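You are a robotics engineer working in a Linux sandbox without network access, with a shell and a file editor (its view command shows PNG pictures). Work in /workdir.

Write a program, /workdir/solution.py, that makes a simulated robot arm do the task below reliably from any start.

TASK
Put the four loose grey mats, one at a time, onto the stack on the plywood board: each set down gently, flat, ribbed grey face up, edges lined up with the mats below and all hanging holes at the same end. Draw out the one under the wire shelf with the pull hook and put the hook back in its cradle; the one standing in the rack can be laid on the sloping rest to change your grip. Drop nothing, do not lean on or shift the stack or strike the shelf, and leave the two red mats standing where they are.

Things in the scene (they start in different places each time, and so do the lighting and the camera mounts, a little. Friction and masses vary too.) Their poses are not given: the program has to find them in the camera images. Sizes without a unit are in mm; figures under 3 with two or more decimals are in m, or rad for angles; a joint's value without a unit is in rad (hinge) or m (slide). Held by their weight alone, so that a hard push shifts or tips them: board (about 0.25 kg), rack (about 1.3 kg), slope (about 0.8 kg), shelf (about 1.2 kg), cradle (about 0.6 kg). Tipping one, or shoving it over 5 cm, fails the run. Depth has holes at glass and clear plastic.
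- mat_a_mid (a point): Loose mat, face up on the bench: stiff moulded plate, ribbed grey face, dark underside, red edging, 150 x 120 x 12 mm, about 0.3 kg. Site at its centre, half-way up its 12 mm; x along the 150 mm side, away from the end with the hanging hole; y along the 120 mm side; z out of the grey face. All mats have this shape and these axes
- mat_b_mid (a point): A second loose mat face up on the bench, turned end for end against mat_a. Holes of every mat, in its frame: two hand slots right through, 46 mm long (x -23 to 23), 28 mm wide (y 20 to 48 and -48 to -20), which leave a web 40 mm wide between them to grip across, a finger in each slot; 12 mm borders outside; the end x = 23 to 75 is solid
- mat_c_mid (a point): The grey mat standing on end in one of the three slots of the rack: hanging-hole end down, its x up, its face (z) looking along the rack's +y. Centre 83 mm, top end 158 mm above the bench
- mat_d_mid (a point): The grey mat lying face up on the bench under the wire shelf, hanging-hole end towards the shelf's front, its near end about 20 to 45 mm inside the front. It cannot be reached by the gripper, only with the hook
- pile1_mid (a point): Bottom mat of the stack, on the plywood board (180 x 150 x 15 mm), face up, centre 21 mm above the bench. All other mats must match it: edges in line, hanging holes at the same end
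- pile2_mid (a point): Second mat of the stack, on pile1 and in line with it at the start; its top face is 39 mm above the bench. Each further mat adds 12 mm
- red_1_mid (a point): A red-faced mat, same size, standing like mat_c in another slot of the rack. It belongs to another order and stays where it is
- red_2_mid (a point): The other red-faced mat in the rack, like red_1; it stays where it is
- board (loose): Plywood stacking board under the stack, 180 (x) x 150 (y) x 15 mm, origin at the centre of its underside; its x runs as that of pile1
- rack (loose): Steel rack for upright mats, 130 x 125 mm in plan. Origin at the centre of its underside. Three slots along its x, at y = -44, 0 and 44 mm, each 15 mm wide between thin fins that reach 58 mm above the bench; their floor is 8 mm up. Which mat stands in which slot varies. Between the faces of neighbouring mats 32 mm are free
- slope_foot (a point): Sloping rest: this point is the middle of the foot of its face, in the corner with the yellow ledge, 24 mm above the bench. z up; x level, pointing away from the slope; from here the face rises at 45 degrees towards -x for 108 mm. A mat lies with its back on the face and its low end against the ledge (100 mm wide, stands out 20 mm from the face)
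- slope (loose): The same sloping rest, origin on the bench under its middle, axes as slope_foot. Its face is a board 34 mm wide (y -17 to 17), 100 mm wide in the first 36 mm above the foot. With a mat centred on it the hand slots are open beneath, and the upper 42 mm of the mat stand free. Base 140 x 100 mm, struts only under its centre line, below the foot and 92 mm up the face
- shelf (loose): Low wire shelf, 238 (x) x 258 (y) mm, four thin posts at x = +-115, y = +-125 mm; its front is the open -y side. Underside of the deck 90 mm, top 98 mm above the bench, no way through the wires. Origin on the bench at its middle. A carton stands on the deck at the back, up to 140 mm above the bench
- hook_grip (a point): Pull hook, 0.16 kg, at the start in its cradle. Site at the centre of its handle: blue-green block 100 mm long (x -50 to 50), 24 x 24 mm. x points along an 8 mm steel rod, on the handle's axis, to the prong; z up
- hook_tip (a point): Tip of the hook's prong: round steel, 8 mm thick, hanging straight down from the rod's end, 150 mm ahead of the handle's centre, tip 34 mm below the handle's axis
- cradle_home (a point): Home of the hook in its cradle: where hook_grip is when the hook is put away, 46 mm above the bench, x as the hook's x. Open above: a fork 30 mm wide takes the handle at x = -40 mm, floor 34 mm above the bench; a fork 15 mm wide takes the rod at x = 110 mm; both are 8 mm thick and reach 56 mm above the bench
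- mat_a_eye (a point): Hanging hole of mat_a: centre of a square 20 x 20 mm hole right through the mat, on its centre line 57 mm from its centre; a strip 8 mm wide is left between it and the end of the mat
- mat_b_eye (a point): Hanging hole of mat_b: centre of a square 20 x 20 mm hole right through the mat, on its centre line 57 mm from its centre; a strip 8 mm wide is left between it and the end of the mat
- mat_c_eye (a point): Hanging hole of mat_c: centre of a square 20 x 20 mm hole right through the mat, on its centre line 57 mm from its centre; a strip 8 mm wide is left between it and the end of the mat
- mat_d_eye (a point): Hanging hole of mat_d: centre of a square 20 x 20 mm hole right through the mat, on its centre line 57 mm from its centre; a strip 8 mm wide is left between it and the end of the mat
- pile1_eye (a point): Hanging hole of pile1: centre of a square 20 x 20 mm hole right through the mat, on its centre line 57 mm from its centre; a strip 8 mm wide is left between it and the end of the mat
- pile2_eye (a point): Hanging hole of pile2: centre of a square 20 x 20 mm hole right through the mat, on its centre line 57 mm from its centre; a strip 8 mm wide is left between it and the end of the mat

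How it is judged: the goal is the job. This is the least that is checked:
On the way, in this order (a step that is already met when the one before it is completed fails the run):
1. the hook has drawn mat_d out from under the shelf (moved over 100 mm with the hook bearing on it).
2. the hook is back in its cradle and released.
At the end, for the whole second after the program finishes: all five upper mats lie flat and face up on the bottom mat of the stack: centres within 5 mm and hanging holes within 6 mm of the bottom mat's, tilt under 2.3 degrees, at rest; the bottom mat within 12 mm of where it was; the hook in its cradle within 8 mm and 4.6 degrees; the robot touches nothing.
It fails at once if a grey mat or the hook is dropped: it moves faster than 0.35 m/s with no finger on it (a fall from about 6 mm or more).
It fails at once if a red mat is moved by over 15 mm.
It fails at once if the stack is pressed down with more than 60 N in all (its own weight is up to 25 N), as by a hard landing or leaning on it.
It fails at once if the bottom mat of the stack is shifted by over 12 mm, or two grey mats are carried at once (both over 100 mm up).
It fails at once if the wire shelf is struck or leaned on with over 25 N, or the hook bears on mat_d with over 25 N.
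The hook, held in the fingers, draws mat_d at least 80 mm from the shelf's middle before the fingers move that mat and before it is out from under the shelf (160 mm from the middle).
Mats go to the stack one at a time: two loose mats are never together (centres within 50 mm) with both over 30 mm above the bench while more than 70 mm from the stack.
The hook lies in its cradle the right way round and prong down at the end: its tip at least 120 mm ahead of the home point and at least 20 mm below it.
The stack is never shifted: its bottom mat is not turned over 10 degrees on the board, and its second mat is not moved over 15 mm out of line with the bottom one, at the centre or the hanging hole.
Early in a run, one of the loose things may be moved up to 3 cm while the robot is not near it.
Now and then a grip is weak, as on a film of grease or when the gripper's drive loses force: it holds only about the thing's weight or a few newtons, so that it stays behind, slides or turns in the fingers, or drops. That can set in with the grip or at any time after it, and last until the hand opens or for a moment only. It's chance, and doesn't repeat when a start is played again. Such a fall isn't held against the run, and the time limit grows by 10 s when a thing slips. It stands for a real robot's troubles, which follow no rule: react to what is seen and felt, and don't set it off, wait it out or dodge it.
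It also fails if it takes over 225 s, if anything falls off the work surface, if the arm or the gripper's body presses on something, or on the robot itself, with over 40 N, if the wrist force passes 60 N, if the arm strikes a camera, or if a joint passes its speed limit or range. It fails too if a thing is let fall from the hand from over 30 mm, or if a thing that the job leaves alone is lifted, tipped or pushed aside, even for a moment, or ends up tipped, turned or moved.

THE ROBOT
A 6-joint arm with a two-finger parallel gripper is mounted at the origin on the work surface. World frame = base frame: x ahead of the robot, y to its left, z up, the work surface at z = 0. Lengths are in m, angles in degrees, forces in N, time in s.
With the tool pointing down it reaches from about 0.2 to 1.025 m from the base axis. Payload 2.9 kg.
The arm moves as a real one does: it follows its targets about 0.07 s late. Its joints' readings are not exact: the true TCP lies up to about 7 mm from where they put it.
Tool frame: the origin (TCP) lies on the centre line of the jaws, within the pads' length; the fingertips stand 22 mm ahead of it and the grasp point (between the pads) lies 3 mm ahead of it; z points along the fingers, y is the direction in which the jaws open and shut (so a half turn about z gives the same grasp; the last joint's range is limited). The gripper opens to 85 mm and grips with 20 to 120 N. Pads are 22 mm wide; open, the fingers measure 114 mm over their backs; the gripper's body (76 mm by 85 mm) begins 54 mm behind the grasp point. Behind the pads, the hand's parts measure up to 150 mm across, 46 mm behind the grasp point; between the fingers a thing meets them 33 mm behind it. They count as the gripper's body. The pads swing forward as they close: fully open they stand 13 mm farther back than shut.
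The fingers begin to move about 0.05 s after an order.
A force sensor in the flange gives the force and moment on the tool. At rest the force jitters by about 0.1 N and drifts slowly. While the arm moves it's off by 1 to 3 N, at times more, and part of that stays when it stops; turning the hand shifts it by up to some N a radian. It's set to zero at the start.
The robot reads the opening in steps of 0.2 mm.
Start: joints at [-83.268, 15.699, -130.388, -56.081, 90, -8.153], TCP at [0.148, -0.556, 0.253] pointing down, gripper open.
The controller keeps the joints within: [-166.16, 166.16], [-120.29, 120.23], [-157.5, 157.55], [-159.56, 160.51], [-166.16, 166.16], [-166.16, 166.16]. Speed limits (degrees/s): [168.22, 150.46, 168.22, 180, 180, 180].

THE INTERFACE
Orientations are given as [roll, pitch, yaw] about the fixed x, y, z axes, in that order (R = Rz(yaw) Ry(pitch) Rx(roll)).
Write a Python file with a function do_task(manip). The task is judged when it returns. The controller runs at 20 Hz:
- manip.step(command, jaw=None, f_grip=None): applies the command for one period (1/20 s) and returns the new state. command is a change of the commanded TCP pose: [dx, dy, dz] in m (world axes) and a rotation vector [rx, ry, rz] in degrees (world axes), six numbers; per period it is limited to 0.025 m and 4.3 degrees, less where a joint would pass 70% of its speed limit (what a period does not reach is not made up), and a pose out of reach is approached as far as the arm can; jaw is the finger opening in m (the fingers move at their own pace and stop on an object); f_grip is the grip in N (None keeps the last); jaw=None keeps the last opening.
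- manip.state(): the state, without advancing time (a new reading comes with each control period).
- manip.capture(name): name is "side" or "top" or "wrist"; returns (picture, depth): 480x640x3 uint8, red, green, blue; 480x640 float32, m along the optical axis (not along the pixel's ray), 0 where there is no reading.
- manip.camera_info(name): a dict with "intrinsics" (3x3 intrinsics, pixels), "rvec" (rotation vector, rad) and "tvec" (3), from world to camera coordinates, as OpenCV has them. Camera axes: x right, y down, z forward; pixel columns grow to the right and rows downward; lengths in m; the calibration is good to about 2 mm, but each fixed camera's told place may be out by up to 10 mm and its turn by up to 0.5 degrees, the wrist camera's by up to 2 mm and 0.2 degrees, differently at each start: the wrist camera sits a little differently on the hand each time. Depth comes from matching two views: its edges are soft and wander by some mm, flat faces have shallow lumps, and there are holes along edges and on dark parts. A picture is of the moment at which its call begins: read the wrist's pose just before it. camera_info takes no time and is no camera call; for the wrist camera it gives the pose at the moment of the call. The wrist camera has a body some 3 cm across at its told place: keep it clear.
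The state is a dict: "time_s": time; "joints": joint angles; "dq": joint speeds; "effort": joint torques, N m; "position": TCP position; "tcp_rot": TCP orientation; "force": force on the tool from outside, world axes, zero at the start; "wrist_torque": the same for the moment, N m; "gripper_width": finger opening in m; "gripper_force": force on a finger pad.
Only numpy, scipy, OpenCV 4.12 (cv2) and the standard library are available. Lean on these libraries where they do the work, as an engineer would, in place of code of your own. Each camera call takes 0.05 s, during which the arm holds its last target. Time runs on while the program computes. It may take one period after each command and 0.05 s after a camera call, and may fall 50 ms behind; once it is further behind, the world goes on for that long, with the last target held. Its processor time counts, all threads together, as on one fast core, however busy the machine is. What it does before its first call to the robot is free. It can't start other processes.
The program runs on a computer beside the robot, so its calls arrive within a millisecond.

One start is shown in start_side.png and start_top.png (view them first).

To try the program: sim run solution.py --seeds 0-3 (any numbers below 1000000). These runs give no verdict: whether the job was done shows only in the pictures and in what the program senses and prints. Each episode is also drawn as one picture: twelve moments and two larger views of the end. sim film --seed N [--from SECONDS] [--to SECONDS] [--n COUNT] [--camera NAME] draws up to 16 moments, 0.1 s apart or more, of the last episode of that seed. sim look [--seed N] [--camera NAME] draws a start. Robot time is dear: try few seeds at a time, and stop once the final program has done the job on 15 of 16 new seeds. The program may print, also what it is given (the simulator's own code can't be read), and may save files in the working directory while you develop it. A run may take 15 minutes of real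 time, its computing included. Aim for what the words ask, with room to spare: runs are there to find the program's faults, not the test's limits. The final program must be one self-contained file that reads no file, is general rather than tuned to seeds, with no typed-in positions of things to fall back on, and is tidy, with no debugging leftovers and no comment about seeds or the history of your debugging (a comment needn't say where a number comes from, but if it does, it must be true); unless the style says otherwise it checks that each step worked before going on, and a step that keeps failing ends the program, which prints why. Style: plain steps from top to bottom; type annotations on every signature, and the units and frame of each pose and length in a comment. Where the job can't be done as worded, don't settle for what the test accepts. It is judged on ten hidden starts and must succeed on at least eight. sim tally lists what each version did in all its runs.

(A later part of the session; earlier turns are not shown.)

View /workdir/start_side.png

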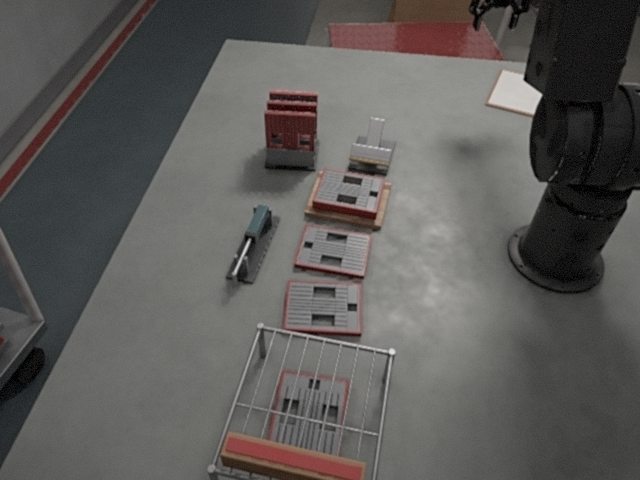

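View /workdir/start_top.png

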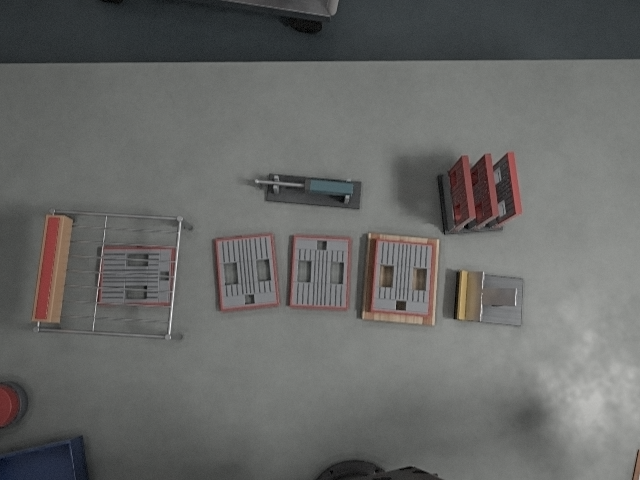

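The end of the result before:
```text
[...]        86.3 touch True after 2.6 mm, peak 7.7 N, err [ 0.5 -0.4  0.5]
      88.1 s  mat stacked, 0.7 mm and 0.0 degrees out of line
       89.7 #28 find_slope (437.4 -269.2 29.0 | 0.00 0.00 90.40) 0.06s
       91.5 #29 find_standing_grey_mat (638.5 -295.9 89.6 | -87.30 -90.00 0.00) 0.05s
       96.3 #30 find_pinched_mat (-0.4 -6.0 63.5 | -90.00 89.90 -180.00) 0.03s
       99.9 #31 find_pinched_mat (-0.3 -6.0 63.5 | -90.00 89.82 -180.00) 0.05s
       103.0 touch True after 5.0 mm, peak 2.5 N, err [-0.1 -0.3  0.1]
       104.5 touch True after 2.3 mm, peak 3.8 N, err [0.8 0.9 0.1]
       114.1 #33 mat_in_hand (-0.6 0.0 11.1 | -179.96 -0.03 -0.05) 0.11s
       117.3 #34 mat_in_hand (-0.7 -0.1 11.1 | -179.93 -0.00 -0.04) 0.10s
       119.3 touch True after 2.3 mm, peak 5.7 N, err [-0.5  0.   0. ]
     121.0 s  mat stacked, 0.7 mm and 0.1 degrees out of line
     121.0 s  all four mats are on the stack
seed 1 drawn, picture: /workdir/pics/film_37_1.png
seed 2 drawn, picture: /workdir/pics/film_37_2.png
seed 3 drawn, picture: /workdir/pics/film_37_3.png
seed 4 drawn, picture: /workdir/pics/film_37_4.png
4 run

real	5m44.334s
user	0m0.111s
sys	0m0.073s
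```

```bash
cd /workdir; cat > lg.py <<'E'
import sys,pickle,numpy as np
np.set_printoptions(precision=1,suppress=True,linewidth=170)
log=pickle.load(open(f'd/run_{sys.argv[1]}/log.pkl','rb'))
for s,c,j in [l for l in log if float(sys.argv[2])<=l[0]['time_s']<=float(sys.argv[3])][::int(sys.argv[4])]:
    print('%.2f'%s['time_s'],s['position']*1e3,'F',s['force'],'T',s['wrist_torque']*100,'w %.1f g %.1f'%(s['gripper_width']*1e3,s['gripper_force']),j or '')
E
python3 lg.py 1 78.9 80.3 1; echo; python3 lg.py 2 95.5 98.2 2; echo;  python3 lg.py 3 94.6 101 2
```

View /workdir/pics/film_37_3.png

```text
78.90 [509.2 249.9  31.2] F [-5.7  9.   0.8] T [ 6.5  1.9 13.1] w 53.9 g 0.0 
78.95 [509.2 249.9  30.3] F [-5.3  9.2  1.3] T [ 6.9  2.2 12.5] w 53.9 g 0.0 
79.00 [509.2 249.9  29.5] F [-4.8  9.2  0.3] T [ 5.6  1.7 12.2] w 53.9 g 0.0 
79.05 [509.2 249.8  28.8] F [-5.2  9.7  0.3] T [ 7.   1.9 12.2] w 53.9 g 0.0 
79.10 [509.2 249.8  28.3] F [-4.8  9.4  0.6] T [ 6.6  2.  11.6] w 53.9 g 0.0 
79.15 [509.1 249.8  27.9] F [-5.2  9.4  0.4] T [ 6.3  2.5 11.7] w 53.9 g 0.0 
79.20 [509.1 249.8  27.6] F [-5.1  9.5  0.4] T [ 6.3  2.3 11.9] w 53.9 g 0.0 
79.25 [509.1 249.8  27.5] F [-5.   9.7  0.4] T [ 6.   2.6 12.3] w 53.9 g 0.0 
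79.30 [509.2 249.9  27.5] F [-4.8  9.2  0.5] T [ 5.3  2.5 12.1] w 53.9 g 0.0 
79.35 [509.2 249.9  27.5] F [-5.1  9.5  0.7] T [ 6.3  1.8 11.5] w 53.9 g 0.0 
79.40 [509.2 249.9  27.5] F [-5.1  9.4  0.2] T [ 6.3  2.1 11.9] w 48.1 g 0.0 
79.45 [509.2 249.8  27.5] F [-5.3  9.4  0.5] T [ 6.9  2.  12.1] w 40.8 g 0.0 
79.50 [509.4 249.9  27.8] F [-5.3  9.1  1.3] T [ 2.6  6.5 13. ] w 39.0 g 35.2 
79.55 [509.4 249.9  27.8] F [-5.4  9.2  2.2] T [ 4.4  0.4 17.2] w 39.0 g 35.4 
79.60 [509.3 250.   27.8] F [-5.6  8.5  2.3] T [-9.9 -4.5 12.8] w 39.0 g 35.4 
79.65 [509.3 250.1  27.8] F [-5.2  8.4  2. ] T [-11.6  -5.1  12.9] w 39.0 g 35.4 
79.70 [509.3 250.1  27.8] F [-4.8  9.   1.9] T [-0.4 -5.3  9.9] w 39.0 g 35.3 
79.75 [509.3 250.1  27.8] F [-5.4  9.1 -0.4] T [ 4.9  6.6 12.7] w 39.6 g 13.4 
79.80 [509.1 250.   27.8] F [-5.5  9.1 -1.2] T [ 6.7 -3.9 12.4] w 39.6 g 10.3 
79.85 [509.  250.   29.3] F [-5.8  9.2 -2.1] T [ 5.3  9.2 12.9] w 39.6 g 9.2 
79.90 [509.4 250.1  34.1] F [-5.5  9.3 -2.1] T [ 4.9  9.7 12.7] w 39.6 g 6.0 
79.95 [510.  250.3  41.8] F [-4.8  9.7 -0.5] T [ 4.2  1.4 12.6] w 35.1 g 0.0 
80.00 [510.4 250.5  51.1] F [-5.2  9.8 -0.2] T [ 5.4  1.9 12.8] w 27.3 g 0.0 
80.05 [510.9 250.6  61.3] F [-5.7 10.3  0.2] T [ 4.8  6.3 13.5] w 19.2 g 0.0 0.054
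80.10 [512.6 251.2  70.4] F [-4.4  9.   2.2] T [ 5.1  2.3 13.1] w 25.0 g 0.0 
80.15 [513.9 251.6  74.8] F [-4.9  9.7  1.9] T [ 6.   0.3 12.9] w 32.5 g 0.0 
80.20 [513.6 251.5  74.7] F [-5.   9.6  0.3] T [ 3.2  2.9 12.6] w 40.0 g 0.0 
80.25 [513.  251.3  74. ] F [-5.2  9.6  0.2] T [ 5.6  2.6 12.7] w 47.5 g 0.0 
80.30 [512.3 251.1  73.2] F [-5.1  9.3  0.3] T [ 5.2  2.1 12.5] w 53.5 g 0.0 

95.53 [ 630.7 -315.3  168.3] F [-0.5  2.4  0.7] T [-3.  -0.  -0.3] w 27.1 g 0.0 
95.63 [ 630.6 -315.2  163.8] F [-0.6  3.   0.2] T [-1.5 -0.2 -0. ] w 27.1 g 0.0 
95.73 [ 630.5 -315.1  159.9] F [-1.1  1.9  0.3] T [-2.1 -0.9 -1.5] w 27.1 g 0.0 
95.83 [ 630.5 -315.1  156.8] F [-1.   2.   0.6] T [-3.2 -0.1 -0.9] w 27.1 g 0.0 
95.93 [ 630.4 -315.1  154.6] F [-0.6  2.4  0.8] T [-2.7 -0.9 -0.4] w 27.1 g 0.0 
96.03 [ 630.4 -315.1  153.5] F [-0.6  2.2  0.5] T [-2.7 -1.  -0.9] w 27.1 g 0.0 
96.13 [ 630.5 -315.1  153.3] F [-0.3  2.4  0.6] T [-2.7 -0.5 -0.7] w 27.1 g 0.0 
96.23 [ 630.5 -315.1  153.3] F [-0.2  2.2  0.5] T [-2.4 -1.1 -0.3] w 21.0 g 0.0 
96.33 [ 630.6 -315.1  153.5] F [-0.2  1.8 -0.5] T [-8.8  1.  -0.5] w 11.1 g 58.5 
96.43 [ 630.6 -315.1  153.4] F [-0.2  2.   1.3] T [-5.6 -2.2 -1.1] w 11.1 g 58.6 
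96.53 [ 630.6 -315.2  153.4] F [-0.2  1.8  1.4] T [-19.6  -3.1  -1. ] w 11.1 g 58.8 
96.63 [ 630.6 -315.2  153.5] F [-0.5  1.6  1.4] T [-19.6  -3.5  -0.5] w 11.1 g 58.8 
96.73 [ 630.3 -315.   153.2] F [1.  1.1 5.9] T [-44.2 -27.5  -0.1] w 11.1 g 59.9 
96.83 [ 628.7 -314.3  153.9] F [-0.1 -2.4 -3.8] T [-134.3  -17.6   -3.2] w 11.3 g 51.6 
96.93 [ 628.2 -314.1  159.6] F [-0.4 -1.6 -4.1] T [-101.7  -10.    -3.7] w 11.1 g 61.0 
97.03 [ 628.1 -314.   166.6] F [ 0.2 -0.5 -4.2] T [-85.5  -9.5  -2.4] w 11.1 g 61.0 
97.13 [ 628.1 -314.   172.3] F [-0.3  0.7 -3.5] T [-50.4  -1.8  -3.2] w 11.1 g 61.1 
97.23 [ 629.1 -314.6  176.6] F [-0.2  2.2 -2.8] T [-2.4 -1.  -0.5] w 11.1 g 61.1 
97.33 [ 629.9 -315.2  178.6] F [-0.4  1.9 -2.7] T [-1.6 -1.2 -1.7] w 11.1 g 61.1 
97.43 [ 630.  -315.2  178.7] F [-0.9  2.5 -3. ] T [-1.4 -0.9 -0.5] w 11.1 g 61.1 
97.53 [ 630.  -315.2  178.7] F [-0.8  2.1 -3.2] T [-1.9 -1.3 -1.8] w 11.1 g 61.1 
97.63 [ 630.  -315.2  178.7] F [-0.7  2.1 -3.4] T [-1.4 -0.5 -1.1] w 11.1 g 61.1 
97.73 [ 630.  -315.2  178.7] F [-0.7  2.5 -3.2] T [-1.3 -0.6 -2.1] w 11.1 g 61.1 
97.83 [ 630.1 -315.3  178.8] F [-1.1  2.3 -2.7] T [-1.2 -0.7 -2. ] w 11.1 g 61.1 
97.93 [ 630.6 -315.6  179.2] F [-1.   2.  -3.4] T [-0.9 -1.6 -0.8] w 11.1 g 61.1 
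98.03 [ 630.6 -315.6  179.3] F [-1.   2.5 -3. ] T [-0.5 -1.5 -1.9] w 11.1 g 61.1 
98.18 [ 630.8 -315.4  179.3] F [-0.7  2.3 -3.2] T [-0.1 -1.7 -0.9] w 11.1 g 61.1 

94.60 [ 632.4 -239.5  161.1] F [-2.   0.6  0.6] T [-0.2  2.2 -0.2] w 27.1 g 0.0 
94.70 [ 632.3 -239.4  157.5] F [-1.9  0.5  0.1] T [-0.   1.5 -0.2] w 27.1 g 0.0 
94.80 [ 632.3 -239.4  154.9] F [-2.1 -0.1  0.3] T [ 0.9  2.2 -0.4] w 27.1 g 0.0 
94.90 [ 632.3 -239.4  153.3] F [-2.1  0.2  0.3] T [-0.9  2.1  0.7] w 27.1 g 0.0 
95.00 [ 632.3 -239.4  152.6] F [-2.1 -0.   0.2] T [-0.4  2.6 -1. ] w 27.1 g 0.0 
95.10 [ 632.3 -239.4  152.6] F [-2.2 -0.6  0.2] T [ 0.9  2.2 -0.1] w 27.1 g 0.0 
95.20 [ 632.3 -239.4  152.6] F [-2.   0.3 -0.1] T [ 0.6  1.6 -0.1] w 13.7 g 0.0 
95.30 [ 632.4 -239.5  152.8] F [-1.5 -0.1  1.3] T [-6.7  2.5  1. ] w 11.1 g 59.3 
95.40 [ 632.4 -239.5  152.8] F [-1.7  0.2  1.2] T [-5.1  1.6 -0.2] w 11.1 g 59.3 
95.50 [ 632.4 -239.5  152.8] F [-1.9  0.   1.2] T [-5.3  1.9  0.1] w 11.1 g 59.3 
95.60 [ 632.4 -239.5  152.8] F [-1.5 -0.2  1.4] T [-4.8  1.6  0.4] w 11.1 g 59.3 
95.70 [ 631.6 -239.   152.8] F [-1.  -0.2 -0.3] T [-18.4 -35.3  -1.3] w 11.1 g 59.3 
95.80 [ 630.2 -238.4  155.2] F [-1.2 -4.4 -4.8] T [-108.7    4.    -0.6] w 11.1 g 58.5 
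95.90 [ 629.9 -238.2  161.6] F [-1.5 -2.5 -4.9] T [-88.8   5.4  -1. ] w 11.1 g 58.6 
96.00 [ 629.6 -238.   168.3] F [-2.6 -2.8 -4.9] T [-85.2   9.1  -2. ] w 11.1 g 58.7 
96.10 [ 630.4 -238.4  173.8] F [-1.5  0.3 -4.1] T [-9.6  2.9 -1.5] w 11.1 g 58.8 
96.20 [ 631.6 -239.1  177.3] F [-1.8 -0.2 -3.7] T [-1.  -0.3 -0.8] w 11.1 g 58.8 
96.30 [ 632.1 -239.3  178.1] F [-2.1  0.1 -4.1] T [-0.4  2.6  0. ] w 11.1 g 58.8 
96.40 [ 632.1 -239.3  178.1] F [-2.2  0.2 -4.1] T [-0.9  1.8 -0.3] w 11.1 g 58.8 
96.50 [ 632.1 -239.3  178.1] F [-2.2  0.2 -4.3] T [-0.3  1.6 -1. ] w 11.1 g 58.8 
96.60 [ 632.1 -239.3  178. ] F [-2.2  0.1 -4.1] T [-0.2  0.9 -0.7] w 11.1 g 58.8 
96.70 [ 632.1 -239.3  178. ] F [-2.   0.1 -4.2] T [ 0.1  1.8 -1. ] w 11.1 g 58.8 
96.80 [ 632.4 -239.4  178.3] F [-1.6  0.5 -3.9] T [-0.5  1.  -1. ] w 11.1 g 58.8 
96.90 [ 632.7 -239.6  178.6] F [-2.1  0.1 -3.7] T [-0.3  0.3 -0.9] w 11.1 g 58.8 
97.00 [ 632.7 -239.6  178.6] F [-2.1  0.3 -3.9] T [ 0.1  2.  -0.3] w 11.1 g 58.8 
97.15 [ 632.4 -239.4  178.2] F [-1.7  0.3 -3.1] T [-3.1 -4.4 -0.4] w 11.1 g 58.8 
97.25 [ 630.8 -238.6  179.6] F [-2.5 -0.7 -5.9] T [-35.9   1.6  -1.9] w 11.1 g 58.6 
97.35 [ 630.7 -238.7  192.3] F [-2.3 -1.1 -5.4] T [-6.9 -0.9 -0.5] w 11.1 g 58.8 
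97.45 [ 631.2 -239.   212.9] F [-3.   0.2 -3.8] T [-0.5 -0.5 -0.4] w 11.1 g 58.9 
97.55 [ 631.5 -239.1  237. ] F [-2.1  1.3 -4.3] T [-0.8  1.  -0.8] w 11.1 g 58.9 
97.65 [ 631.8 -239.3  262.2] F [-1.4  1.1 -3.5] T [0.4 2.  1. ] w 11.1 g 58.9 
97.75 [ 632.2 -239.5  286. ] F [-0.4  0.4 -4.4] T [-0.3  0.8 -0.6] w 11.1 g 58.9 
97.85 [ 632.7 -239.7  306. ] F [-1.5  0.1 -4.1] T [-3.8  0.9 -0.3] w 11.1 g 58.6 
97.95 [ 633.  -239.9  319.8] F [-0.9  0.2 -2.1] T [-0.2  2.9 -0.5] w 11.5 g 27.5 
98.05 [ 633.1 -240.   325.4] F [-2.1 -0.2 -3.1] T [-0.5  3.8 -0.8] w 10.9 g 63.3 
98.15 [ 631.9 -239.9  324.2] F [-1.4  0.3 -4.2] T [-0.9  1.1  0.2] w 10.9 g 63.3 
98.25 [ 628.3 -241.8  322.5] F [-0.9  1.  -4.5] T [ 8.6 -8.5 -0.1] w 10.9 g 63.3 
98.35 [ 619.5 -248.9  323. ] F [-1.2 -0.  -4. ] T [-7.5 -4.3 -0.8] w 10.9 g 63.3 
98.45 [ 606.5 -257.8  323.2] F [-0.7  0.1 -3.6] T [-15.4  -3.2   1. ] w 10.9 g 63.3 
98.55 [ 590.1 -267.8  322.2] F [-0.4 -0.2 -2.6] T [-28.   -5.8  -0.3] w 10.9 g 63.3 
98.65 [ 570.  -278.   318.9] F [-1.7  1.1 -4.4] T [-37.6   2.7  -0.1] w 10.9 g 63.3 
98.75 [ 550.6 -290.5  318.5] F [-1.1 -0.3 -3. ] T [-50.9   0.5   1.2] w 10.9 g 63.3 
98.85 [ 531.6 -304.2  319.6] F [-1.5 -0.2 -3.3] T [-64.1   0.9   0.8] w 10.9 g 63.3 
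98.95 [ 512.5 -317.6  321.8] F [-1.8 -0.4 -4.2] T [-78.3   5.6   2.6] w 10.9 g 63.3 
99.05 [ 494.7 -330.3  326.3] F [-1.3 -0.  -1.9] T [-82.5   6.3   3.3] w 10.9 g 63.4 
99.15 [ 478.9 -341.9  328.1] F [-2.1  0.  -3.3] T [-93.7   8.2   4.1] w 10.9 g 63.4 
99.25 [ 465.6 -351.6  327.8] F [-1.5 -1.  -2.4] T [-102.5    8.9    4.7] w 10.9 g 63.4 
99.35 [ 455.4 -359.1  327.2] F [-2.3  0.  -3.3] T [-108.7    9.7    5.8] w 10.9 g 63.4 
99.45 [ 448.8 -364.1  326.9] F [-2.1 -0.6 -2.7] T [-111.1    9.5    5.9] w 10.9 g 63.4 
99.55 [ 446.4 -366.4  326.5] F [-2.  -0.4 -2.5] T [-110.4    8.5    5.5] w 10.9 g 63.4 
99.65 [ 446.7 -366.7  324.3] F [-2.5  1.3 -1.8] T [-92.8  10.2   8.5] w 10.9 g 63.4 
99.75 [ 448.5 -369.1  315.7] F [-1.1 -0.4 -1.2] T [-102.2   -0.6   -4.1] w 10.9 g 63.5 
99.85 [ 448.  -368.4  296.7] F [-2.  -0.4 -1.3] T [-104.     4.6    0.9] w 10.9 g 63.4 
99.95 [ 447.5 -367.7  273. ] F [-1.6  0.3 -2.5] T [-107.2    5.2    1.2] w 10.9 g 63.4 
100.05 [ 447.4 -367.5  247.2] F [-2.   0.  -2.5] T [-109.7    4.4    1. ] w 10.9 g 63.4 
100.15 [ 447.1 -367.1  221.3] F [-1.3 -0.7 -3.3] T [-113.5    4.5    1.3] w 10.9 g 63.4 
100.25 [ 446.9 -366.7  198. ] F [-1.7 -0.2 -2.4] T [-116.6    4.8    1.6] w 10.9 g 63.4 
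100.35 [ 446.6 -366.3  180. ] F [-2.2 -0.6 -3.8] T [-119.6    4.8    1.2] w 10.9 g 63.4 
100.45 [ 446.5 -366.1  169.3] F [-2.3 -0.5 -4.1] T [-121.1    5.     1.8] w 10.9 g 63.4 
100.55 [ 446.6 -366.3  166.7] F [-2.1  0.  -2.6] T [-109.8    6.9    3.3] w 10.9 g 63.4 
100.65 [ 446.8 -366.6  166.8] F [-1.8 -0.  -2.7] T [-109.7    4.8    0.6] w 10.9 g 63.4 
100.80 [ 447.1 -366.7  166.9] F [-1.9  0.5 -2.6] T [-109.6    3.7    0.4] w 10.9 g 63.4 
100.90 [ 447.4 -367.1  167. ] F [-1.8 -0.2 -3.1] T [-111.3    6.     1.9] w 10.9 g 63.4 
101.00 [ 448.2 -368.2  166.9] F [-2.  -0.8 -1.8] T [-107.1    4.5    0.8] w 10.9 g 63.4
```

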